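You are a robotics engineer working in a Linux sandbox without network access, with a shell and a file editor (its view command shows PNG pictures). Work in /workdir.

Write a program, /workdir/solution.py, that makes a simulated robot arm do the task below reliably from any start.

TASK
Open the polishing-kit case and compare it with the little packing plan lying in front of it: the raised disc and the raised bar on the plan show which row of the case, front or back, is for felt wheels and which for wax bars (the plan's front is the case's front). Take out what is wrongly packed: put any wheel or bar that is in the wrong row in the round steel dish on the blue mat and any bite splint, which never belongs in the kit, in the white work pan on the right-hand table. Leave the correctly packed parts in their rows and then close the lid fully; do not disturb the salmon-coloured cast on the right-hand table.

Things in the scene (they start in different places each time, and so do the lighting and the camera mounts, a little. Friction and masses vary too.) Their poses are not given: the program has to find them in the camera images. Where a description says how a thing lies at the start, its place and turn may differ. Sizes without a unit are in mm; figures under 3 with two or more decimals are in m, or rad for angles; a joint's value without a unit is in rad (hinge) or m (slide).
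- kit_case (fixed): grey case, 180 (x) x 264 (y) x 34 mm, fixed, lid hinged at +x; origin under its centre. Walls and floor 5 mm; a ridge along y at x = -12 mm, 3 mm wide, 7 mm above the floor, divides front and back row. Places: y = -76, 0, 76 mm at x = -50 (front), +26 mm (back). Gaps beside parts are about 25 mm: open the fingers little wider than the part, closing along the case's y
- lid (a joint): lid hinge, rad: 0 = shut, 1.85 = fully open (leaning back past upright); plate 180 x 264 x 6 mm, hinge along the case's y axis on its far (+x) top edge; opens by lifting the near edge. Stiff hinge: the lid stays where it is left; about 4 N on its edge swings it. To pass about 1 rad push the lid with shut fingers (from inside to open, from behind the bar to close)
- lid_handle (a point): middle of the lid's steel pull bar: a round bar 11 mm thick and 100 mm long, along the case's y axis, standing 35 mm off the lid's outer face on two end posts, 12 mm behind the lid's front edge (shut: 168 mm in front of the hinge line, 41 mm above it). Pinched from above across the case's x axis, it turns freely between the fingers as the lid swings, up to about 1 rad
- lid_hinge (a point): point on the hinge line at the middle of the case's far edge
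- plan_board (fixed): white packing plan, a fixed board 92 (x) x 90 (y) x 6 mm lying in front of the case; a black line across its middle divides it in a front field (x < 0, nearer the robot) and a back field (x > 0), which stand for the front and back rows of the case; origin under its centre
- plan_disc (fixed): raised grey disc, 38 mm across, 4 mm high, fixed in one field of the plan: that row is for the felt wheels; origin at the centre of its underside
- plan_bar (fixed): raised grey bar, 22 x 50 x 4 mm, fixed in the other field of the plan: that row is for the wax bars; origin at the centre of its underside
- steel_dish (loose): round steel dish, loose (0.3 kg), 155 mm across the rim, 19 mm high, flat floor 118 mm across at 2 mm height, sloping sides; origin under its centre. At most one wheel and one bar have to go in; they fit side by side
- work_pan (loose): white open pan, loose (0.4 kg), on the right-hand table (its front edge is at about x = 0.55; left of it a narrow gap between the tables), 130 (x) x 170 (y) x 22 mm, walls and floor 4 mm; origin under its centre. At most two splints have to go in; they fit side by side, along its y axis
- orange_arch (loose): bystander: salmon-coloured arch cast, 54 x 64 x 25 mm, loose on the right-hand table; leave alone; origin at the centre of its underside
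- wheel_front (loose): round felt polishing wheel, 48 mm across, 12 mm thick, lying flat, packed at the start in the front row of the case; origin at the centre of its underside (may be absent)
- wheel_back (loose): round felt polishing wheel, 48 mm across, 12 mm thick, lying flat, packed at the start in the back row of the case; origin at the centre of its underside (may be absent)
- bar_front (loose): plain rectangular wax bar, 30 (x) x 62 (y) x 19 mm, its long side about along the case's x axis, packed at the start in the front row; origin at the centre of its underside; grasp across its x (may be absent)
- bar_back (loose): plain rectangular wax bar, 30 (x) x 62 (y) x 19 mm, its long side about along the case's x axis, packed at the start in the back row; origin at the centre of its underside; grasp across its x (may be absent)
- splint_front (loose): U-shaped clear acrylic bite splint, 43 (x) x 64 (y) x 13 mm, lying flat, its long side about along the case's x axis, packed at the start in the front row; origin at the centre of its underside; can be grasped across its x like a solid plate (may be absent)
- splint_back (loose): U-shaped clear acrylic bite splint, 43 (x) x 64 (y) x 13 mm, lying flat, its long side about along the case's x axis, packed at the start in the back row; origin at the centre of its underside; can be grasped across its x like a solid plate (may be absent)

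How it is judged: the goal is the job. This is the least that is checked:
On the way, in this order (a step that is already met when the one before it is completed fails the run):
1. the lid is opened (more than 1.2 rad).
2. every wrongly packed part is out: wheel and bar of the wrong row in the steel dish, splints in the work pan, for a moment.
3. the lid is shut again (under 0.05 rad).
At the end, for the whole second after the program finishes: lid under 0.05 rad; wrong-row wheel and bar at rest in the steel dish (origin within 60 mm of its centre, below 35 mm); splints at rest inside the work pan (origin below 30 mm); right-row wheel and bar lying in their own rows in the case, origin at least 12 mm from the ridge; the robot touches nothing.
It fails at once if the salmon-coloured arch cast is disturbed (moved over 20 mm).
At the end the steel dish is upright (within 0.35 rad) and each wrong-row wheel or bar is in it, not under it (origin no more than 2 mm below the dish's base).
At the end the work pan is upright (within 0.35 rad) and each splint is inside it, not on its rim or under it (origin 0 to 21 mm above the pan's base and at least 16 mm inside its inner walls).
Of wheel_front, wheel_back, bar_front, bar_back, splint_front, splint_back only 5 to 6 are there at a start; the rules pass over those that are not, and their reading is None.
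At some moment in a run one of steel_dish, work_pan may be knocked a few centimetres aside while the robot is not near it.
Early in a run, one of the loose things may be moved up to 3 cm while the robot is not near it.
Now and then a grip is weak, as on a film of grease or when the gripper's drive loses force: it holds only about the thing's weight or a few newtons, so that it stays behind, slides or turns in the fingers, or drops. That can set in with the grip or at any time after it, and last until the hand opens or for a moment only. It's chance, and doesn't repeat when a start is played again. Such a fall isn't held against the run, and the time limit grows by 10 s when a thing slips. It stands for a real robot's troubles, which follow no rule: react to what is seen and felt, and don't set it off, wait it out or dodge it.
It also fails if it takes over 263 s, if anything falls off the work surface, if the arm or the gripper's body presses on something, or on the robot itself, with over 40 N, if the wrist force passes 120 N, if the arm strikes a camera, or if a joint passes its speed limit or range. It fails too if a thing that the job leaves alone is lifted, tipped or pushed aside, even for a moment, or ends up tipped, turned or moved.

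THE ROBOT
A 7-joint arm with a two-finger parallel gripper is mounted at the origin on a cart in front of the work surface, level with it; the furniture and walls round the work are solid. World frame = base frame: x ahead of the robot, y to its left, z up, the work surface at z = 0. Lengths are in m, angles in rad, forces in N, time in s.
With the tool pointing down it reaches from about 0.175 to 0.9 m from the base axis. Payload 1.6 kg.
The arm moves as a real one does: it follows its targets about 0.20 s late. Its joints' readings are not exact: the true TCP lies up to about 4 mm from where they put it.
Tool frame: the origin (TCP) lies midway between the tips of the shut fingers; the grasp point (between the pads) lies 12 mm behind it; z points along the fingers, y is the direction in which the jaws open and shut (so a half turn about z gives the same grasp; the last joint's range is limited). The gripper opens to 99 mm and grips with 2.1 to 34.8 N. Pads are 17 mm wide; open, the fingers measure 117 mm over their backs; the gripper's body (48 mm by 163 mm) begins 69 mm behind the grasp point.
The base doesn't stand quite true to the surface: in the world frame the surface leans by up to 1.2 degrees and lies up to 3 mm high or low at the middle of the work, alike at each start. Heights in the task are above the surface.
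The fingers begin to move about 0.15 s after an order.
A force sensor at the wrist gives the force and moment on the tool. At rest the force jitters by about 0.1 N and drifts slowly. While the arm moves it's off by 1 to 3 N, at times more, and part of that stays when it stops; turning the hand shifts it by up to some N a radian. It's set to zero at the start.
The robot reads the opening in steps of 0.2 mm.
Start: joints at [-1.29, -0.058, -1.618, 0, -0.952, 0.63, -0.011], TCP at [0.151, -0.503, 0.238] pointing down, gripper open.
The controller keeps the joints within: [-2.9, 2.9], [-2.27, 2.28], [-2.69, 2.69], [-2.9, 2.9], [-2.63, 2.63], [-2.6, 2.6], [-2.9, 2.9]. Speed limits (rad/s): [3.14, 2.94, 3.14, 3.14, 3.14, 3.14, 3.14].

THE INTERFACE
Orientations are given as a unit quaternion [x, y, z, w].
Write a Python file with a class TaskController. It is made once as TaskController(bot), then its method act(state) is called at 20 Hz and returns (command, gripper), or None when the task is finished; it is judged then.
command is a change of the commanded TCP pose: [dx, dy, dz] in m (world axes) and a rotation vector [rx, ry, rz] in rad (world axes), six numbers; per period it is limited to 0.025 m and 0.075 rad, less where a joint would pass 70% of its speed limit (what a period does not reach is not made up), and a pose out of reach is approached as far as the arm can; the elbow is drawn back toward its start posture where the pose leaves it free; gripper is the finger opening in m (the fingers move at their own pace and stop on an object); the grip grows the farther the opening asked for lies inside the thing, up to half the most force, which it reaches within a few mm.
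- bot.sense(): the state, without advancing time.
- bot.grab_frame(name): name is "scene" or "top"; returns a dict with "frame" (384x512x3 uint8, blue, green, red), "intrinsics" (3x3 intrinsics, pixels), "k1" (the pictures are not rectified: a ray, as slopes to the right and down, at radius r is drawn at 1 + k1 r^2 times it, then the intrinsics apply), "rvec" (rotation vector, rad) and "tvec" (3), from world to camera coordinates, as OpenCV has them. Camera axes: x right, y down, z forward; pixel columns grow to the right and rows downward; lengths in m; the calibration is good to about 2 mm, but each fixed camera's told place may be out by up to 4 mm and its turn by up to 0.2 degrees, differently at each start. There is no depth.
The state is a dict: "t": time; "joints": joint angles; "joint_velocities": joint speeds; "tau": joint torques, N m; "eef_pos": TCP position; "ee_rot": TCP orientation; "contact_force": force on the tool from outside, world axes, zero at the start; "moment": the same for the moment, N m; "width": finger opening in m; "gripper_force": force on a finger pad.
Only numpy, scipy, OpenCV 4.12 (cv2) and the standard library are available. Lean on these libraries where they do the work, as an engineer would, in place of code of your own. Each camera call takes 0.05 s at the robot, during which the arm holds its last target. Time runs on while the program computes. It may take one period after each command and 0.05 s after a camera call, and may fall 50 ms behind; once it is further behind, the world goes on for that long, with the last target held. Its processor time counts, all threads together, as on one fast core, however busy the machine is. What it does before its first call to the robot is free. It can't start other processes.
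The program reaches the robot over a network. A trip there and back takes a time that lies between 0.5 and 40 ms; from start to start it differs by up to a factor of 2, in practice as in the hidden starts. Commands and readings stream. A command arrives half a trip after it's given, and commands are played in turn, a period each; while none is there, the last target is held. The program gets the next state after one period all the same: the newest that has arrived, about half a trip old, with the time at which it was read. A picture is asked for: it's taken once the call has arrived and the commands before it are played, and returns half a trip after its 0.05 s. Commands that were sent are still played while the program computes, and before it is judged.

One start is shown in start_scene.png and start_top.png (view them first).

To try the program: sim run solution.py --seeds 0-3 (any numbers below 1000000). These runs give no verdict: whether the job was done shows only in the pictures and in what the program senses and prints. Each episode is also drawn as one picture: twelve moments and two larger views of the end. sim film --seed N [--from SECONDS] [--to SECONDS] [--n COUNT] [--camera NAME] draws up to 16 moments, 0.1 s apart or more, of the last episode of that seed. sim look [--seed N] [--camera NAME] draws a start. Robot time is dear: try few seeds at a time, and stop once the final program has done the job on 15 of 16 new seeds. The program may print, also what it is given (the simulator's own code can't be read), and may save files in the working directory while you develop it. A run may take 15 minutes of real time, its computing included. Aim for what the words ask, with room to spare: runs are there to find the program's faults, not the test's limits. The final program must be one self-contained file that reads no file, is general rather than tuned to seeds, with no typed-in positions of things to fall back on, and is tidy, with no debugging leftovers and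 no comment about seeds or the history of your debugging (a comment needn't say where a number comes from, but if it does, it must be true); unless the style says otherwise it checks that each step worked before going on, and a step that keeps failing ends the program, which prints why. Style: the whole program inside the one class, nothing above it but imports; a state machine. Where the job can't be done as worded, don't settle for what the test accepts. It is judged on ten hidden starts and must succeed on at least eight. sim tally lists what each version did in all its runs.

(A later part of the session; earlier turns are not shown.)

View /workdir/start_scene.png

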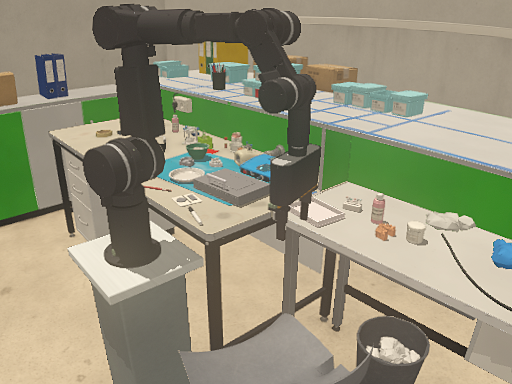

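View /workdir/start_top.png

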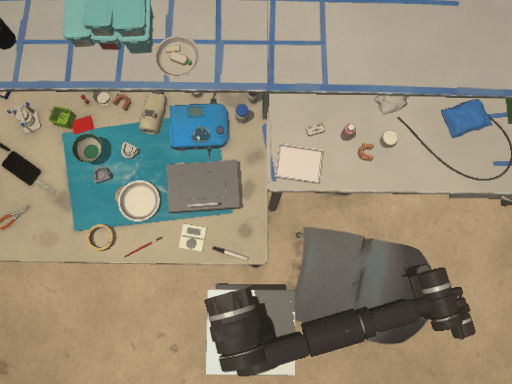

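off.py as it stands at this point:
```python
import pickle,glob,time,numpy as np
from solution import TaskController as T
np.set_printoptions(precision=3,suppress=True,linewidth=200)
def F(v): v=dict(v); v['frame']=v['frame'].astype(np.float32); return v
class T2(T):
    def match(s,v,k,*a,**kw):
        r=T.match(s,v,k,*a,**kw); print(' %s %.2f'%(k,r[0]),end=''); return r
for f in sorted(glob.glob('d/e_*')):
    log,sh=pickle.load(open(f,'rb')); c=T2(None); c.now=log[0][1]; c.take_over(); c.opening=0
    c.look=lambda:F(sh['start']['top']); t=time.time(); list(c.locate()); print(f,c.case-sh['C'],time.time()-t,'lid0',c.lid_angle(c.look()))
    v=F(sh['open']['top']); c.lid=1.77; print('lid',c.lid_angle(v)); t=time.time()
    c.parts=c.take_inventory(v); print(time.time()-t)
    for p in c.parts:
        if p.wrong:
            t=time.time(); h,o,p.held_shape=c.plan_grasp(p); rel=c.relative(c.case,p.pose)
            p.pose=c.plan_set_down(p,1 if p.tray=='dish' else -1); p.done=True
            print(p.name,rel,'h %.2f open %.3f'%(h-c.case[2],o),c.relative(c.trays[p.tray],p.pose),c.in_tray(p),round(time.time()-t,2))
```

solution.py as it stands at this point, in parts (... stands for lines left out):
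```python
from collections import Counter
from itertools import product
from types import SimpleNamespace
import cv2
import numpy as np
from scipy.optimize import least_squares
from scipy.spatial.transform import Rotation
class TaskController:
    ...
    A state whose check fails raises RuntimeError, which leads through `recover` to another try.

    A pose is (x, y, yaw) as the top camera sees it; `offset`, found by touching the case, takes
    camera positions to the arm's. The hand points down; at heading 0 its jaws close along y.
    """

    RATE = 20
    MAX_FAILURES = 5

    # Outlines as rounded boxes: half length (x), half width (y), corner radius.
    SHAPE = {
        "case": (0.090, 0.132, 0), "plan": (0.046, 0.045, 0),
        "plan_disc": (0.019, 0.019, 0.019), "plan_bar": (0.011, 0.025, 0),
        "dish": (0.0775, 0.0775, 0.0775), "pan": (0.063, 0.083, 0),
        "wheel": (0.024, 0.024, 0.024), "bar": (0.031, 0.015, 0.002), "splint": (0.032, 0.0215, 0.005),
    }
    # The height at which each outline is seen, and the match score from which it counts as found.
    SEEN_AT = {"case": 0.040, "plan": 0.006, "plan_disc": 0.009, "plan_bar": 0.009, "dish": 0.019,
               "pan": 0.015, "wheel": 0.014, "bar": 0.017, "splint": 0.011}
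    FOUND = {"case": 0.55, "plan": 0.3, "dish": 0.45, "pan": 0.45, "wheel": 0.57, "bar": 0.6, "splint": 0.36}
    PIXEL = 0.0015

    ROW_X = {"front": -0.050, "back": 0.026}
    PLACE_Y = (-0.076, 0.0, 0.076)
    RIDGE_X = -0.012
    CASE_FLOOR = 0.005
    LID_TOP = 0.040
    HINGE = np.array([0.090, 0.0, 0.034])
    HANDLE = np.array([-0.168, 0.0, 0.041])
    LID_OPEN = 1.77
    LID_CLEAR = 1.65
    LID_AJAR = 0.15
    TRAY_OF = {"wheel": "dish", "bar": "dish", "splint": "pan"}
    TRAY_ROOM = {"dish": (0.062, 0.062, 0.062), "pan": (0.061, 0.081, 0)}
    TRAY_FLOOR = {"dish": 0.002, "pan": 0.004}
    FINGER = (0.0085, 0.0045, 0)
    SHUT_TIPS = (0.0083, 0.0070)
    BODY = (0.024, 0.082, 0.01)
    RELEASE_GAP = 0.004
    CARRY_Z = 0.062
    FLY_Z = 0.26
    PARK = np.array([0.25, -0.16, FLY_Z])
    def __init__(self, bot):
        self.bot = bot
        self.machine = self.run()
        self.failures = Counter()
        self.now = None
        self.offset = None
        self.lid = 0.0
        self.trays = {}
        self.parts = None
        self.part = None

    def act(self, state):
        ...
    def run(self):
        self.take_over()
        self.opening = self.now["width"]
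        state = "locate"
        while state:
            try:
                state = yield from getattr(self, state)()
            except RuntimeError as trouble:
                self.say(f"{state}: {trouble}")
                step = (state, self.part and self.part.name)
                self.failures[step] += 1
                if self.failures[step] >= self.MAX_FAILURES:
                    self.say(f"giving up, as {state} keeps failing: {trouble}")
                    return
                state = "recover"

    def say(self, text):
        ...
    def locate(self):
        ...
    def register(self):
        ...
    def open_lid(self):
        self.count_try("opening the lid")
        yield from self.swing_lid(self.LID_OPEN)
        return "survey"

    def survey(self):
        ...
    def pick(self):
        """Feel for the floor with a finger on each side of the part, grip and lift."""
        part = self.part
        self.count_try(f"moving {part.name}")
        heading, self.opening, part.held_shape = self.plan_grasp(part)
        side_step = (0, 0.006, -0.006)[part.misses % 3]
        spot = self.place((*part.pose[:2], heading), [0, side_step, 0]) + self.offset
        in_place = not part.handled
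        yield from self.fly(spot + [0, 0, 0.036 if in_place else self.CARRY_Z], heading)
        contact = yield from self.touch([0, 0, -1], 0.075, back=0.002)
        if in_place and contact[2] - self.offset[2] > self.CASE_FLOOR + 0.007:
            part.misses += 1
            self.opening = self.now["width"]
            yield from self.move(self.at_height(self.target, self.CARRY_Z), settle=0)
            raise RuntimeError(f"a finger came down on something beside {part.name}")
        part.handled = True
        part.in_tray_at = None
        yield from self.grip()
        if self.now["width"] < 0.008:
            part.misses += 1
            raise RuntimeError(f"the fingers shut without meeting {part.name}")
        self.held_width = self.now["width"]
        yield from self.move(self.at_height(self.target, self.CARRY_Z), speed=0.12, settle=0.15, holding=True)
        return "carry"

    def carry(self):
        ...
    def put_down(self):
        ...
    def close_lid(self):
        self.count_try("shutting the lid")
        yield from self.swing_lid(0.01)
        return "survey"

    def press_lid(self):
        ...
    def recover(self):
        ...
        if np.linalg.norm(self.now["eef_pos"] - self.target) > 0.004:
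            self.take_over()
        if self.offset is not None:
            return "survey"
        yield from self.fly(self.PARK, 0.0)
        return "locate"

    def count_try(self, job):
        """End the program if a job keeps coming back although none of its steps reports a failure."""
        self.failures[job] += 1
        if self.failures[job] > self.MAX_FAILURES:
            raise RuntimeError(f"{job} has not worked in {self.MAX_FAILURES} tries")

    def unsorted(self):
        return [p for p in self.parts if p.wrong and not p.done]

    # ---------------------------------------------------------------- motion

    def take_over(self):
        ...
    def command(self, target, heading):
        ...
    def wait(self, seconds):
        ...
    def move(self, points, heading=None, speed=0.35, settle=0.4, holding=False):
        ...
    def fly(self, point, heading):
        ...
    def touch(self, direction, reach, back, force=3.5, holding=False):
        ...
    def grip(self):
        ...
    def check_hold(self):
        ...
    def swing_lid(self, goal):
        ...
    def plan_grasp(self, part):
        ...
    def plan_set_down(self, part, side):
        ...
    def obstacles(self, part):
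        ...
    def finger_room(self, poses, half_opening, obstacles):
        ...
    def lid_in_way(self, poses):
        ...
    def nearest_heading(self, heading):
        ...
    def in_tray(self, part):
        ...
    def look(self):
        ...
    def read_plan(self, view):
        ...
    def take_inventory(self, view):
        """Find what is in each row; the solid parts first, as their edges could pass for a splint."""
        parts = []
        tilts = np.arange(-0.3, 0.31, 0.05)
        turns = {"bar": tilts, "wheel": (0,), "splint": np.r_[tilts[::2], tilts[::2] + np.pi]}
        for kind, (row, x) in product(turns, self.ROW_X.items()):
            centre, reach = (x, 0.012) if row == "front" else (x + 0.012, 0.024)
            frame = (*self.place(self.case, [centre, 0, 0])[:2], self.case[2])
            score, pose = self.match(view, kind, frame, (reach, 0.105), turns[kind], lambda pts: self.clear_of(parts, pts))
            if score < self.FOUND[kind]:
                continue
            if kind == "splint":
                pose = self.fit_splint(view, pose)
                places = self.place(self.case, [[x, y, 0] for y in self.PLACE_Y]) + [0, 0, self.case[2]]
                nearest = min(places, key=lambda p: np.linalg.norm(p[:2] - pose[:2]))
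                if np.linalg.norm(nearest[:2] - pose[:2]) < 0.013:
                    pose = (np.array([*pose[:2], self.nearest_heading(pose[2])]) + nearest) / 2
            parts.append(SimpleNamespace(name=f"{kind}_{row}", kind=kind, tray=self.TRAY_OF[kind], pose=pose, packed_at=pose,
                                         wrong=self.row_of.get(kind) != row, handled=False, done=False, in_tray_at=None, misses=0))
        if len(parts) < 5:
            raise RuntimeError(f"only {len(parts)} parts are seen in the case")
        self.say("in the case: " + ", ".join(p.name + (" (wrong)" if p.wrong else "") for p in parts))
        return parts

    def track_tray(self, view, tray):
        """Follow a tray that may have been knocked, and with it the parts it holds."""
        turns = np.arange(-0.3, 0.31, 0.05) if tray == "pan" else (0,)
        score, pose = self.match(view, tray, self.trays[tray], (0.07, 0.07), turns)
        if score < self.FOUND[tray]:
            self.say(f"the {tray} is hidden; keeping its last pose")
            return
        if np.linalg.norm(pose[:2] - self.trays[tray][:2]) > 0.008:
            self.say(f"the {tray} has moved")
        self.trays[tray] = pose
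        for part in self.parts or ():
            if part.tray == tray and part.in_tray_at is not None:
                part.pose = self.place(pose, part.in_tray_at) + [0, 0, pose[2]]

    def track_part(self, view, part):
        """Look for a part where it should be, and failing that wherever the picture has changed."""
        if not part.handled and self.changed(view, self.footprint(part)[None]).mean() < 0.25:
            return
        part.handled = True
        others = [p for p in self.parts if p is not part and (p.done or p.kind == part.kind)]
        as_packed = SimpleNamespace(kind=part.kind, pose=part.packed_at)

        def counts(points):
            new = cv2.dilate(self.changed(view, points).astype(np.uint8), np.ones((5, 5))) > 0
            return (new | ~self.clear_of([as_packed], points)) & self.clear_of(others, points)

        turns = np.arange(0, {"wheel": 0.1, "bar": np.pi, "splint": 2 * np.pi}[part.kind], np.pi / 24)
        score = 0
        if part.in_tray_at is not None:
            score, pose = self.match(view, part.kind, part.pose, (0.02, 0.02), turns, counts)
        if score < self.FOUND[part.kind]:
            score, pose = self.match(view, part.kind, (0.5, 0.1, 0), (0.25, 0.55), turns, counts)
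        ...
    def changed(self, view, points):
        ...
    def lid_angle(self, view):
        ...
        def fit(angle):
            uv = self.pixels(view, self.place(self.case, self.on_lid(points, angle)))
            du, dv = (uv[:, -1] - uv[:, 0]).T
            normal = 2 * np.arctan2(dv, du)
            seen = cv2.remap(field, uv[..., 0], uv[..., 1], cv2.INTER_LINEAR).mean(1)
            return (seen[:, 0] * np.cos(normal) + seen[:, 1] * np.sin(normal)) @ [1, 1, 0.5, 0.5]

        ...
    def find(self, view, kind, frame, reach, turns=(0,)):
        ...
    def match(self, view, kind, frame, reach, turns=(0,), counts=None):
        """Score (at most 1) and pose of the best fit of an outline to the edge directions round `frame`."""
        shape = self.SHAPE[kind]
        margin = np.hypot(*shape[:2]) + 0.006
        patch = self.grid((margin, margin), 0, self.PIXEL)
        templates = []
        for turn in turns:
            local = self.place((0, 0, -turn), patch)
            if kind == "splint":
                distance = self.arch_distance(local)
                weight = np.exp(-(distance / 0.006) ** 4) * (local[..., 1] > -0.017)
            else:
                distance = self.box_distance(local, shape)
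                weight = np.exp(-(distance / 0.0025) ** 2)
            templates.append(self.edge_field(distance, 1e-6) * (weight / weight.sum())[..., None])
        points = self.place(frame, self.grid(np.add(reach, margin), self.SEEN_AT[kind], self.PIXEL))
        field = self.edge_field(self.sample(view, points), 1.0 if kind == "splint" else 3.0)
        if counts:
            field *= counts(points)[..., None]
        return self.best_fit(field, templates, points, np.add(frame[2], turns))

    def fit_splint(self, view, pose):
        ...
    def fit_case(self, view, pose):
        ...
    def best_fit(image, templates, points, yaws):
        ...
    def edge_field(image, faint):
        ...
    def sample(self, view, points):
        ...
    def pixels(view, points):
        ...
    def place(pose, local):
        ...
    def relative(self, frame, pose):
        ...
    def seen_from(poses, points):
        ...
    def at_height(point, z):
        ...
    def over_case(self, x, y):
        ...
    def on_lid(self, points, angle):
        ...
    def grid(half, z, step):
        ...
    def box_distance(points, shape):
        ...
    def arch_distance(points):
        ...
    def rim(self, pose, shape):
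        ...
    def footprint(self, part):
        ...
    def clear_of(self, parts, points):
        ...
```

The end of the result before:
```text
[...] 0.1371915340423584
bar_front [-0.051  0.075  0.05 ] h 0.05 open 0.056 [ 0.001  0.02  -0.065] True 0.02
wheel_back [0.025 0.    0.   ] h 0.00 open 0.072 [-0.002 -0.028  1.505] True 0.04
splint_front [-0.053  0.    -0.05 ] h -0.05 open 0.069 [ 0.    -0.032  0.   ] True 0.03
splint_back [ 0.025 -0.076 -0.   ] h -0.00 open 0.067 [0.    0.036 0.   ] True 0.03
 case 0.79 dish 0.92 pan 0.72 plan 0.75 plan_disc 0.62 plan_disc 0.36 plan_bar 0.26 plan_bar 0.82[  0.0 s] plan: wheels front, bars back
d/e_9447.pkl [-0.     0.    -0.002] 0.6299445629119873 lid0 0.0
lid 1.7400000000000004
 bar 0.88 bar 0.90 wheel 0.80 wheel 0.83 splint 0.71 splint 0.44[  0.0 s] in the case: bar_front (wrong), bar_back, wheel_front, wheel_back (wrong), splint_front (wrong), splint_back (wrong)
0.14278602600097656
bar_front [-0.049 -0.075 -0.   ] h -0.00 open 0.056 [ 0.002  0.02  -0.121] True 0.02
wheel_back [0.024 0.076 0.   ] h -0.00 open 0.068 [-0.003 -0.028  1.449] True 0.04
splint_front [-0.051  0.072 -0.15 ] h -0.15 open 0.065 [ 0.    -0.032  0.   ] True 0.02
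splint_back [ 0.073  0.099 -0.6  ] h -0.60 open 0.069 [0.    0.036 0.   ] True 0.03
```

```bash
cd /workdir; cat > ed.py <<'E'
def ed(*pairs,f='solution.py'):
    s=open(f).read()
    for a,b in pairs:
        assert s.count(a)==1,(s.count(a),a)
        s=s.replace(a,b)
    open(f,'w').write(s)
E
python3 - <<'E'
from ed import ed
s=open('solution.py').read()
a=s[s.index('        state = "locate"\n'):s.index('    def say(')]
b=s[s.index('    def count_try('):s.index('    def unsorted(')]
ed((a,'''        tries = Counter()
        state, why = "locate", "the camera shows that it has not worked"
        while state:
            step = (state, self.part and self.part.name)
            tries[step] += state != "survey"
            if tries[step] > self.MAX_TRIES:
                self.say(f"giving up after {self.MAX_TRIES} tries at {state}; last trouble: {why}")
                return
            try:
                state = yield from getattr(self, state)()
            except RuntimeError as trouble:
                why = f"{state}: {trouble}"
                self.say(why)
                state = "recover"

'''),(b,''),('MAX_FAILURES = 5','MAX_TRIES = 6'),('        self.failures = Counter()\n',''),
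('        self.count_try("opening the lid")\n',''),('        self.count_try("shutting the lid")\n',''),('        self.count_try(f"moving {part.name}")\n',''),
('normal = 2 * np.arctan2(dv, du)','twice = 2 * np.arctan2(dv, du)'),('np.cos(normal) + seen[:, 1] * np.sin(normal)','np.cos(twice) + seen[:, 1] * np.sin(twice)'),
('"bar": 0.6,','"bar": 0.68,'),
('(x + 0.012, 0.024)','(x + 0.009, 0.018)'),
('''turns[kind], lambda pts: self.clear_of(parts, pts))''','''turns[kind], counts)'''),
('''        for kind, (row, x) in product(turns''','''
        def counts(points):
            return self.clear_of(parts, points) & (self.box_distance(self.relative(self.case, points), (0.083, 0.116, 0.02)) < 0)

        for kind, (row, x) in product(turns'''),
('(reach, 0.105)','(reach, 0.1)'))
E
python3 off.py | grep 'in the case'
cat > harness.txt <<'E'


import pickle, copy
Real = TaskController
class TaskController(Real):
    DROPS = __DROPS__
    def __init__(s, bot):
        Real.__init__(s, bot); s.log=[]; s.views=[]; s.st=None; s.nc=0; s.t0=None; s.weak=False; s.ns=0
        for n in 'locate register open_lid survey pick carry put_down close_lid press_lid recover'.split():
            def w(n=n,f=getattr(s,n)):
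                s.st=n; s.t0=s.now['t']; s.nc+= n=='carry'; s.ns+= n in('open_lid','close_lid')
                return f()
            setattr(s,n,w)
    def look(s):
        v=Real.look(s); u=dict(v); u['frame']=v['frame'].astype(np.uint8)
        s.views.append((s.now['t'],s.st,u,copy.deepcopy({k:getattr(s,k,None) for k in('case','parts','trays','lid','offset','row_of')}),s.part and s.part.name)); return v
    def match(s,v,k,*a,**kw):
        r=Real.match(s,v,k,*a,**kw)
        if s.parts and (k not in s.trays or r[0]<.6): print('      match',s.st,k,round(r[0],2),r[1].round(3))
        return r
    def lid_angle(s,v):
        a=Real.lid_angle(s,v)
        if abs(a-s.lid)>.005: print('      lid %.2f -> %.2f'%(s.lid,a))
        return a
    def touch(s,*a,**k):
        c=yield from Real.touch(s,*a,**k)
        if s.offset is not None: print('      touch',s.st,round(1e3*(c[2]-s.offset[2]),1),'w',round(1e3*s.now['width'],1))
        return c
    def grip(s):
        yield from Real.grip(s); print('      grip %.1f mm %.1f N'%(1e3*s.now['width'],s.now['gripper_force']))
    def act(s,st):
        r=Real.act(s,st); s.log.append((s.st,st,s.opening))
        if r is None:
            pickle.dump((s.log,s.views),open('d/r_%d.pkl'%int(abs(s.views[0][2]['tvec'][0])*1e6),'wb')); print('file',int(abs(s.views[0][2]['tvec'][0])*1e6)); return None
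        if s.st=='carry' and ('c',s.nc) in s.DROPS:
            if s.DROPS['c',s.nc](s.relative(s.case,st['eef_pos']-s.offset),st['t']-s.t0): s.until=st['t']+.35; s.w=st['width']+.012; s.DROPS={k:v for k,v in s.DROPS.items() if k!=('c',s.nc)}; print('      forced drop',st['eef_pos'].round(3))
        if s.st in('open_lid','close_lid') and ('l',s.ns) in s.DROPS and st['width']<.012 and s.DROPS['l',s.ns](s.lid):
            s.DROPS={k:v for k,v in s.DROPS.items() if k!=('l',s.ns)}; s.fake=True; s.until=st['t']+.9; s.w=.027; print('      forced lid loss',s.lid)
            s.machine_pending=True
        if getattr(s,'machine_pending',False):
            s.machine_pending=False; s.now=dict(st,width=0.); s.opening=.027; return next(s.machine)
        if st['t']<getattr(s,'until',0): return r[0],s.w
        return r
E
cat > mk.sh <<'E'
python3 - "$1" <<'P'
import sys
open('dbg.py','w').write(open('solution.py').read()+open('harness.txt').read().replace('__DROPS__',sys.argv[1] or '{}'))
P
E
sh mk.sh; sim run dbg.py --seeds 0-1
```

```text
 bar 0.88 bar 0.91 wheel 0.80 wheel 0.36 splint 0.65 splint 0.52[  0.0 s] in the case: bar_front (wrong), bar_back, wheel_front, splint_front (wrong), splint_back (wrong)
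 bar 0.31 bar 0.91 wheel 0.72 wheel 0.74 splint 0.45 splint 0.52[  0.0 s] in the case: bar_back (wrong), wheel_front (wrong), wheel_back, splint_front (wrong), splint_back (wrong)
 bar 0.87 bar 0.88 wheel 0.75 wheel 0.76 splint 0.51 splint 0.65[  0.0 s] in the case: bar_front, bar_back (wrong), wheel_front (wrong), wheel_back, splint_front (wrong), splint_back (wrong)
 bar 0.87 bar 0.91 wheel 0.86 wheel 0.87 splint 0.56 splint 0.67[  0.0 s] in the case: bar_front (wrong), bar_back, wheel_front, wheel_back (wrong), splint_front (wrong), splint_back (wrong)
 bar 0.88 bar 0.89 wheel 0.73 wheel 0.79 splint 0.51 splint 0.59[  0.0 s] in the case: bar_front (wrong), bar_back, wheel_front, wheel_back (wrong), splint_front (wrong), splint_back (wrong)
 bar 0.88 bar 0.90 wheel 0.80 wheel 0.83 splint 0.71 splint 0.32[  0.0 s] in the case: bar_front (wrong), bar_back, wheel_front, wheel_back (wrong), splint_front (wrong)
seed 0: ran (100.13 s, 1.39 s of it while the program computed)
  peaks (forces smoothed over 0.04 s; joint_speed as a share of its limit): {'wrist_N': 26.35, 'joint_speed': 0.4}
  printed:
    [  0.1 s] plan: wheels front, bars back
          grip 10.6 mm 17.4 N
          lid 1.77 -> 1.74
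    [ 26.3 s] in the case: bar_front (wrong), bar_back, wheel_front, splint_front (wrong), splint_back (wrong)
          touch pick 3.8 w 56.1
          grip 30.3 mm 17.4 N
          touch put_down -0.4 w 30.3
          match survey bar 0.85 [ 0.483  0.476 -0.147]
    [ 44.4 s] bar_front is in the dish
          touch pick 3.1 w 68.9
          grip 41.3 mm 17.3 N
          touch put_down 5.3 w 41.3
    [ 62.4 s] the dish has moved
          match survey splint 0.71 [ 0.629 -0.204  3.192]
    [ 62.4 s] splint_front is in the pan
          touch pick 4.0 w 68.9
          grip 41.6 mm 17.2 N
          touch put_down 4.6 w 41.6
          match survey splint 0.73 [ 0.626 -0.14   3.192]
    [ 79.3 s] splint_back is in the pan
          grip 10.6 mm 17.4 N
          lid 0.01 -> 0.00
          touch press_lid 40.0 w 0.5
    [ 98.8 s] done: the wrongly packed parts are out and the lid is shut
    file 5497
seed 1: ran (123.31 s, 1.65 s of it while the program computed)
  peaks (forces smoothed over 0.04 s; joint_speed as a share of its limit): {'wrist_N': 25.51, 'joint_speed': 0.38}
  printed:
    [  0.1 s] plan: wheels front, bars back
          grip 10.6 mm 17.4 N
          lid 1.77 -> 1.75
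    [ 27.1 s] in the case: bar_front (wrong), bar_back, wheel_front, wheel_back (wrong), splint_front (wrong), splint_back (wrong)
          touch pick 3.8 w 56.1
          grip 30.3 mm 17.4 N
          touch put_down -0.0 w 30.3
    [ 45.2 s] the pan has moved
          match survey bar 0.88 [0.471 0.485 0.131]
    [ 45.2 s] bar_front is in the dish
          touch pick 3.8 w 72.1
          grip 43.5 mm 17.4 N
          touch put_down 0.4 w 43.5
          match survey wheel 0.46 [0.475 0.438 1.702]
          match survey wheel 0.45 [0.474 0.438 0.   ]
    [ 64.4 s] wheel_back is in the dish
          touch pick 3.1 w 64.9
          grip 41.1 mm 13.1 N
          touch put_down 7.0 w 40.8
          match survey splint 0.79 [ 0.579 -0.157  3.142]
    [ 82.6 s] splint_front is in the pan
          touch pick 4.6 w 68.9
          grip 41.3 mm 17.2 N
          touch put_down 4.6 w 41.3
          match survey splint 0.69 [ 0.587 -0.092  4.793]
    [101.4 s] splint_back is in the pan
          grip 10.6 mm 17.4 N
          lid 0.01 -> 0.00
          touch press_lid 40.0 w 0.5
    [122.0 s] done: the wrongly packed parts are out and the lid is shut
    file 2677
seed 0 drawn, picture: /workdir/pics/film_15_0.png
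seed 1 drawn, picture: /workdir/pics/film_15_1.png
2 run
```

View /workdir/pics/film_15_1.png

```bash
cd /workdir; cat > show.py <<'E'
import sys,pickle,numpy as np,cv2
from solution import TaskController as T
c=T(None); ims=[]
for a in sys.argv[1:]:
  k,_,sel=a.partition(':')
  log,views=pickle.load(open('d/r_%s.pkl'%k,'rb'))
  idx=[int(i) for i in sel.split(',')] if sel else range(1,len(views))
  for i in idx:
    t,st,v,snap,name=views[i]; nxt=views[min(i%len(views)+1,len(views)-1)][3]; v=dict(v); v['frame']=v['frame'].astype(np.float32)
    im=c.sample(v,c.grid((.19,.47),.012,.001)+[.53,.12,0])[::-1,::-1].clip(0,255).astype(np.uint8).copy()
    cv2.putText(im,'%s #%d %.0f %s %s'%(k,i,t,st,name),(5,15),0,.5,(0,0,255),1)
    for p in (nxt['parts'] or []) if st=='survey' else []:
        if p.wrong and (p.name==name or i==1): cv2.drawMarker(im,(int((.59-p.pose[1])*1e3),int((.72-p.pose[0])*1e3)),(0,0,255),0,8)
    ims.append(im)
if len(ims)%2: ims.append(ims[0]*0)
cv2.imwrite('a.png',np.vstack([np.hstack(ims[i:i+2]) for i in range(0,len(ims),2)]))
E
python3 show.py 2677:2,4,5,6,7,9 5497:4,7
```

View /workdir/a.png

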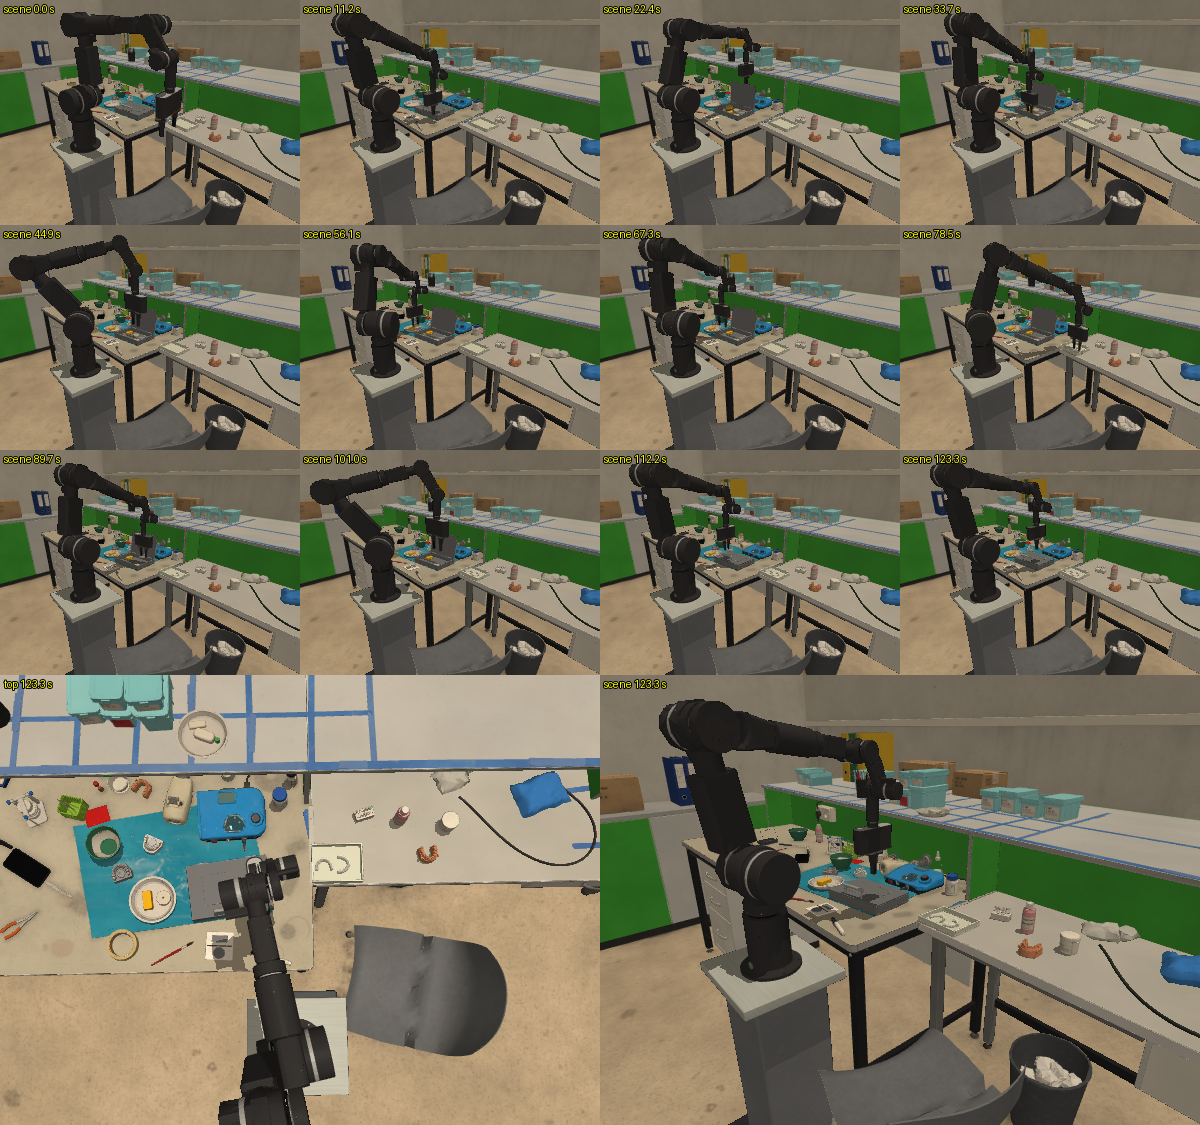

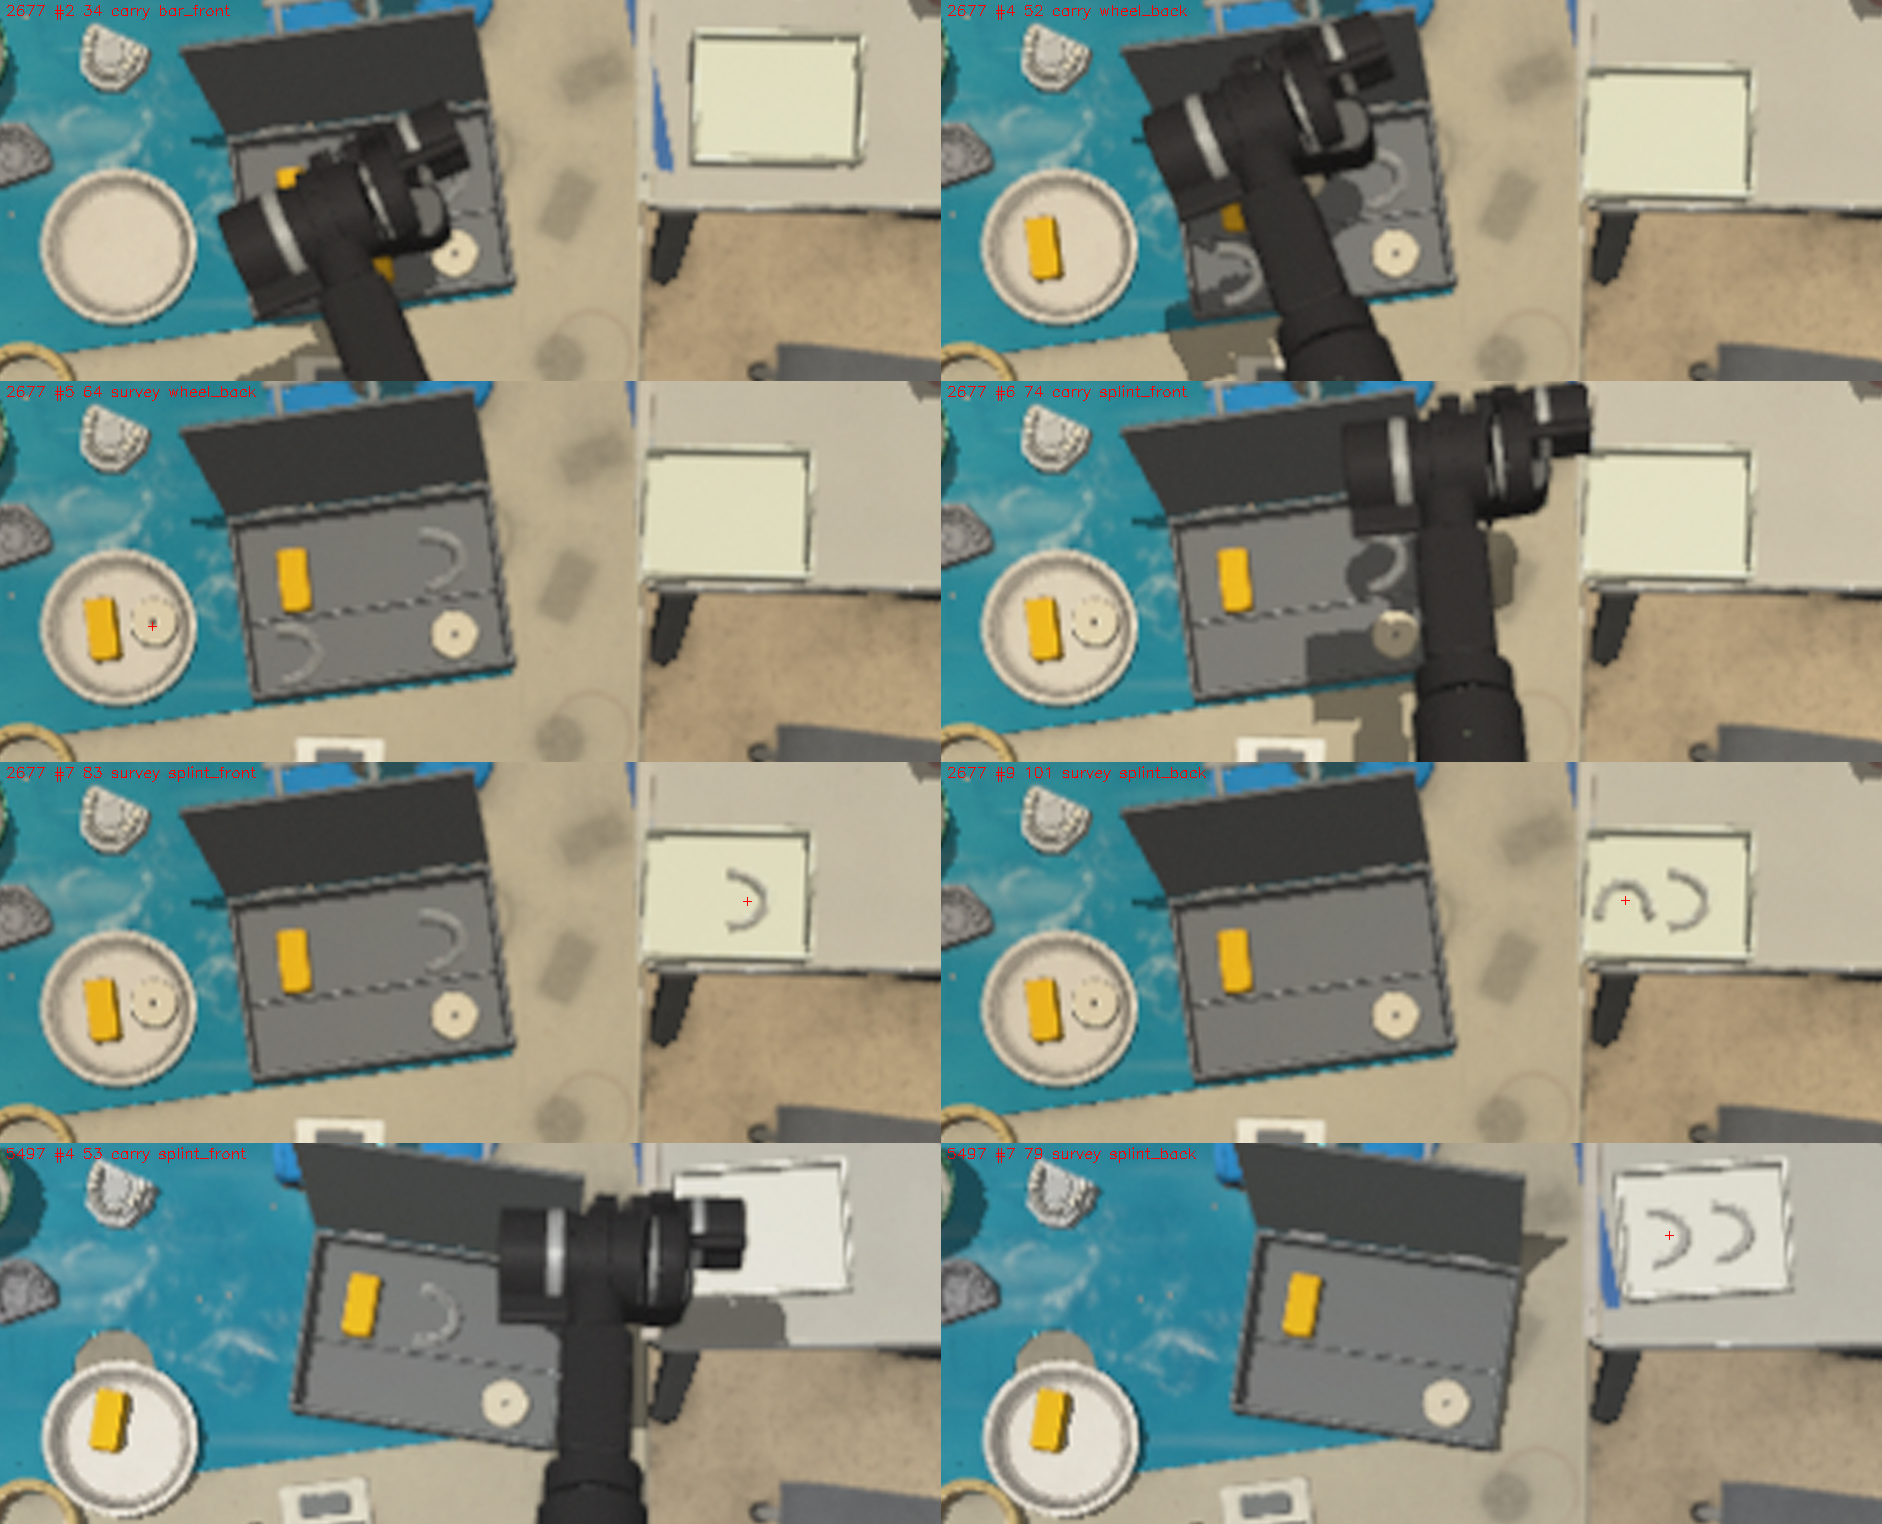

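```bash
cd /workdir; python3 - <<'E'
from ed import ed
ed(('''            templates.append(self.edge_field(distance, 1e-6) * (weight / weight.sum())[..., None])
''','''            weight /= weight.sum()
            if kind == "wheel":
                hole = np.exp(-((distance + 0.020) / 0.002) ** 2)
                weight = 0.7 * weight + 0.3 * hole / hole.sum()
            templates.append(self.edge_field(distance, 1e-6) * weight[..., None])
'''),
('''        score, pose = self.match(view, tray, self.trays[tray], (0.07, 0.07), turns)
''','''
        def beside_arm(points):
            return cv2.erode(self.sample(view, points).max(-1), np.ones((7, 7))) > 50

        score, pose = self.match(view, tray, self.trays[tray], (0.1, 0.1), turns, beside_arm)
'''))
E
python3 off.py | grep 'in the case'
cat > off2.py <<'E'
import pickle,glob,time,sys,numpy as np
from solution import TaskController as T
np.set_printoptions(precision=3,suppress=True,linewidth=200)
def F(v): v=dict(v); v['frame']=v['frame'].astype(np.float32); return v
class T2(T):
    def match(s,v,k,*a,**kw):
        r=T.match(s,v,k,*a,**kw); print(' %s %.2f'%(k,r[0]),r[1],end=''); return r
for k in sys.argv[1:]:
  log,views=pickle.load(open('d/r_%s.pkl'%k,'rb')); pv=None
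  for i,(t,st,v,snap,name) in enumerate(views[1:],1):
    c=T2(None); c.__dict__.update(snap); c.now={'t':t}; v=F(v); print(k,i,st,name,end=':'); t0=time.time()
    if not snap['parts']: pv=v; print(); continue
    c.packed_view=pv; p=[p for p in c.parts if p.name==name]
    if p:
      c.track_tray(v,p[0].tray)
      if st=='survey':
        try: c.track_part(v,p[0]); print(' ->',p[0].pose,end='')
        except RuntimeError as e: print(e,end='')
    print(' %.2fs'%(time.time()-t0))
E
python3 off2.py 2677 5497
sh mk.sh "{('l',1):lambda a:a>.3,('c',1):lambda p,t:p[1]>.15,('c',3):lambda p,t:p[1]>.155,('c',5):lambda p,t:p[1]<-.15,('c',7):lambda p,t:t>.5,('l',3):lambda a:a<.9}"; sim run dbg.py --seeds 4-5
```

```text
 bar 0.88 bar 0.91 wheel 0.84 wheel 0.25 splint 0.65 splint 0.52[  0.0 s] in the case: bar_front (wrong), bar_back, wheel_front, splint_front (wrong), splint_back (wrong)
 bar 0.31 bar 0.91 wheel 0.79 wheel 0.80 splint 0.45 splint 0.52[  0.0 s] in the case: bar_back (wrong), wheel_front (wrong), wheel_back, splint_front (wrong), splint_back (wrong)
 bar 0.87 bar 0.88 wheel 0.81 wheel 0.81 splint 0.51 splint 0.65[  0.0 s] in the case: bar_front, bar_back (wrong), wheel_front (wrong), wheel_back, splint_front (wrong), splint_back (wrong)
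 bar 0.87 bar 0.91 wheel 0.88 wheel 0.88 splint 0.56 splint 0.67[  0.0 s] in the case: bar_front (wrong), bar_back, wheel_front, wheel_back (wrong), splint_front (wrong), splint_back (wrong)
 bar 0.88 bar 0.89 wheel 0.78 wheel 0.84 splint 0.51 splint 0.59[  0.0 s] in the case: bar_front (wrong), bar_back, wheel_front, wheel_back (wrong), splint_front (wrong), splint_back (wrong)
 bar 0.88 bar 0.90 wheel 0.85 wheel 0.84 splint 0.71 splint 0.32[  0.0 s] in the case: bar_front (wrong), bar_back, wheel_front, wheel_back (wrong), splint_front (wrong)
2677 1 survey None:
2677 2 carry bar_front: dish 0.91 [0.474 0.47  0.   ] 0.03s
2677 3 survey bar_front: dish 0.91 [0.474 0.47  0.   ] bar 0.88 [0.471 0.485 0.131] -> [0.471 0.485 0.131] 0.06s
2677 4 carry wheel_back: dish 0.91 [0.474 0.47  0.   ] 0.03s
2677 5 survey wheel_back: dish 0.91 [0.474 0.47  0.   ] wheel 0.50 [0.479 0.438 1.702] wheel 0.51 [0.479 0.438 0.   ] -> [0.479 0.438 0.   ] 0.21s
2677 6 carry splint_front: pan 0.81 [ 0.588 -0.13  -0.   ] 0.10s
2677 7 survey splint_front: pan 0.81 [ 0.588 -0.13  -0.   ] splint 0.79 [ 0.579 -0.157  3.142] -> [ 0.581 -0.157  3.142] 0.16s
2677 8 carry splint_back: pan 0.80 [ 0.588 -0.13  -0.   ] 0.09s
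2677 9 survey splint_back: pan 0.81 [ 0.588 -0.131 -0.05 ] splint 0.69 [ 0.587 -0.092  4.793] -> [ 0.581 -0.094  4.693] 0.17s
2677 10 survey None: 0.00s
5497 1 survey None:
5497 2 carry bar_front: dish 0.91 [0.48 0.46 0.  ] 0.03s
5497 3 survey bar_front: dish 0.90 [0.48 0.46 0.  ] bar 0.85 [ 0.483  0.476 -0.147] -> [ 0.483  0.476 -0.147] 0.05s
5497 4 carry splint_front: pan 0.60 [ 0.633 -0.169  0.05 ] 0.09s
5497 5 survey splint_front: pan 0.75 [ 0.626 -0.168  0.05 ] splint 0.71 [ 0.629 -0.204  3.192] -> [ 0.63  -0.201  3.192] 0.16s
5497 6 carry splint_back: pan 0.61 [ 0.633 -0.167  0.05 ] 0.09s
5497 7 survey splint_back: pan 0.75 [ 0.626 -0.168  0.05 ] splint 0.73 [ 0.626 -0.14   3.192] -> [ 0.627 -0.138  3.292] 0.17s
5497 8 survey None: 0.00s
seed 4: ran (132.96 s, 2.3 s of it while the program computed)
  peaks (forces smoothed over 0.04 s; joint_speed as a share of its limit): {'wrist_N': 24.71, 'joint_speed': 0.4}
  printed:
    [  0.1 s] plan: wheels front, bars back
          grip 10.6 mm 17.4 N
          forced lid loss 0.30393939393939395
    [ 18.6 s] open_lid: the pull bar is not between the fingers
          lid 0.30 -> 0.25
          grip 10.6 mm 17.4 N
          lid 1.77 -> 1.75
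    [ 34.3 s] the dish has moved
    [ 34.3 s] in the case: bar_front (wrong), bar_back, wheel_front, splint_front (wrong), splint_back (wrong)
          touch pick 3.8 w 54.1
          grip 30.3 mm 18.0 N
          forced drop [0.512 0.325 0.059]
    [ 43.2 s] carry: bar_front slipped out of the fingers
          match survey bar 0.85 [0.496 0.382 0.131]
          touch pick -3.2 w 88.1
          grip 62.0 mm 20.2 N
          match carry dish 0.3 [0.464 0.475 0.   ]
    [ 60.0 s] the dish is hidden; keeping its last pose
          touch put_down -2.1 w 62.0
          match survey bar 0.88 [0.47  0.469 1.447]
    [ 69.6 s] bar_front is in the dish
          touch pick 3.2 w 69.1
          grip 41.8 mm 17.5 N
          touch put_down 4.0 w 41.8
          match survey splint 0.73 [ 0.617 -0.231  3.111]
    [ 87.4 s] splint_front is in the pan
          touch pick 3.3 w 66.9
          grip 41.6 mm 17.6 N
    [ 96.3 s] the pan has moved
          touch put_down 3.3 w 41.6
    [105.1 s] the pan has moved
          match survey splint 0.75 [ 0.625 -0.168  3.192]
    [105.1 s] splint_back is in the pan
          grip 10.6 mm 17.4 N
          forced lid loss 0.8889690721649497
    [111.1 s] close_lid: the pull bar is not between the fingers
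          lid 0.89 -> 0.93
          grip 10.6 mm 17.4 N
          lid 0.01 -> 0.00
          touch press_lid 40.0 w 0.5
    [131.7 s] done: the wrongly packed parts are out and the lid is shut
    file 104
seed 5: ran (134.07 s, 2.98 s of it while the program computed)
  peaks (forces smoothed over 0.04 s; joint_speed as a share of its limit): {'wrist_N': 24.98, 'joint_speed': 0.39}
  printed:
    [  0.1 s] plan: wheels front, bars back
          grip 10.6 mm 17.4 N
          forced lid loss 0.30393939393939395
    [ 18.4 s] open_lid: the pull bar is not between the fingers
          lid 0.30 -> 0.25
          grip 10.6 mm 17.4 N
          lid 1.77 -> 1.75
    [ 34.3 s] in the case: bar_front (wrong), bar_back, wheel_front, wheel_back (wrong), splint_front (wrong), splint_back (wrong)
          touch pick 3.1 w 56.1
          grip 30.3 mm 18.1 N
          forced drop [0.49  0.334 0.059]
    [ 43.0 s] carry: bar_front slipped out of the fingers
          match survey bar 0.9 [0.506 0.415 2.618]
    [ 47.1 s] bar_front is in the dish
          touch pick 4.0 w 70.1
          grip 44.3 mm 17.4 N
          touch put_down 15.5 w 44.0
    [ 65.7 s] the pan has moved
          match survey wheel 0.4 [0.513 0.454 1.498]
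          match survey wheel 0.4 [0.512 0.456 0.   ]
    [ 65.7 s] survey: wheel_back is nowhere to be seen
          match survey wheel 0.4 [0.513 0.454 1.498]
          match survey wheel 0.4 [0.512 0.456 0.   ]
    [ 67.1 s] survey: wheel_back is nowhere to be seen
          match survey wheel 0.4 [0.513 0.454 1.498]
          match survey wheel 0.4 [0.512 0.456 0.   ]
    [ 68.4 s] wheel_back is in the dish
          touch pick 3.8 w 69.1
          grip 41.6 mm 17.4 N
          touch put_down 5.1 w 41.3
          match survey splint 0.73 [ 0.639 -0.317  3.292]
    [ 86.3 s] splint_front is in the pan
          touch pick 4.7 w 68.9
          grip 41.6 mm 17.6 N
          touch put_down 4.3 w 41.6
          match survey splint 0.68 [ 0.623 -0.244  4.993]
    [106.0 s] splint_back is in the pan
          grip 10.6 mm 17.4 N
          forced lid loss 0.88896907216495
    [112.0 s] close_lid: the pull bar is not between the fingers
          lid 0.89 -> 0.93
          grip 10.6 mm 17.4 N
          lid 0.01 -> 0.00
          touch press_lid 40.0 w 0.5
    [132.8 s] done: the wrongly packed parts are out and the lid is shut
    file 800
seed 4 drawn, picture: /workdir/pics/film_17_4.png
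seed 5 drawn, picture: /workdir/pics/film_17_5.png
2 run
```

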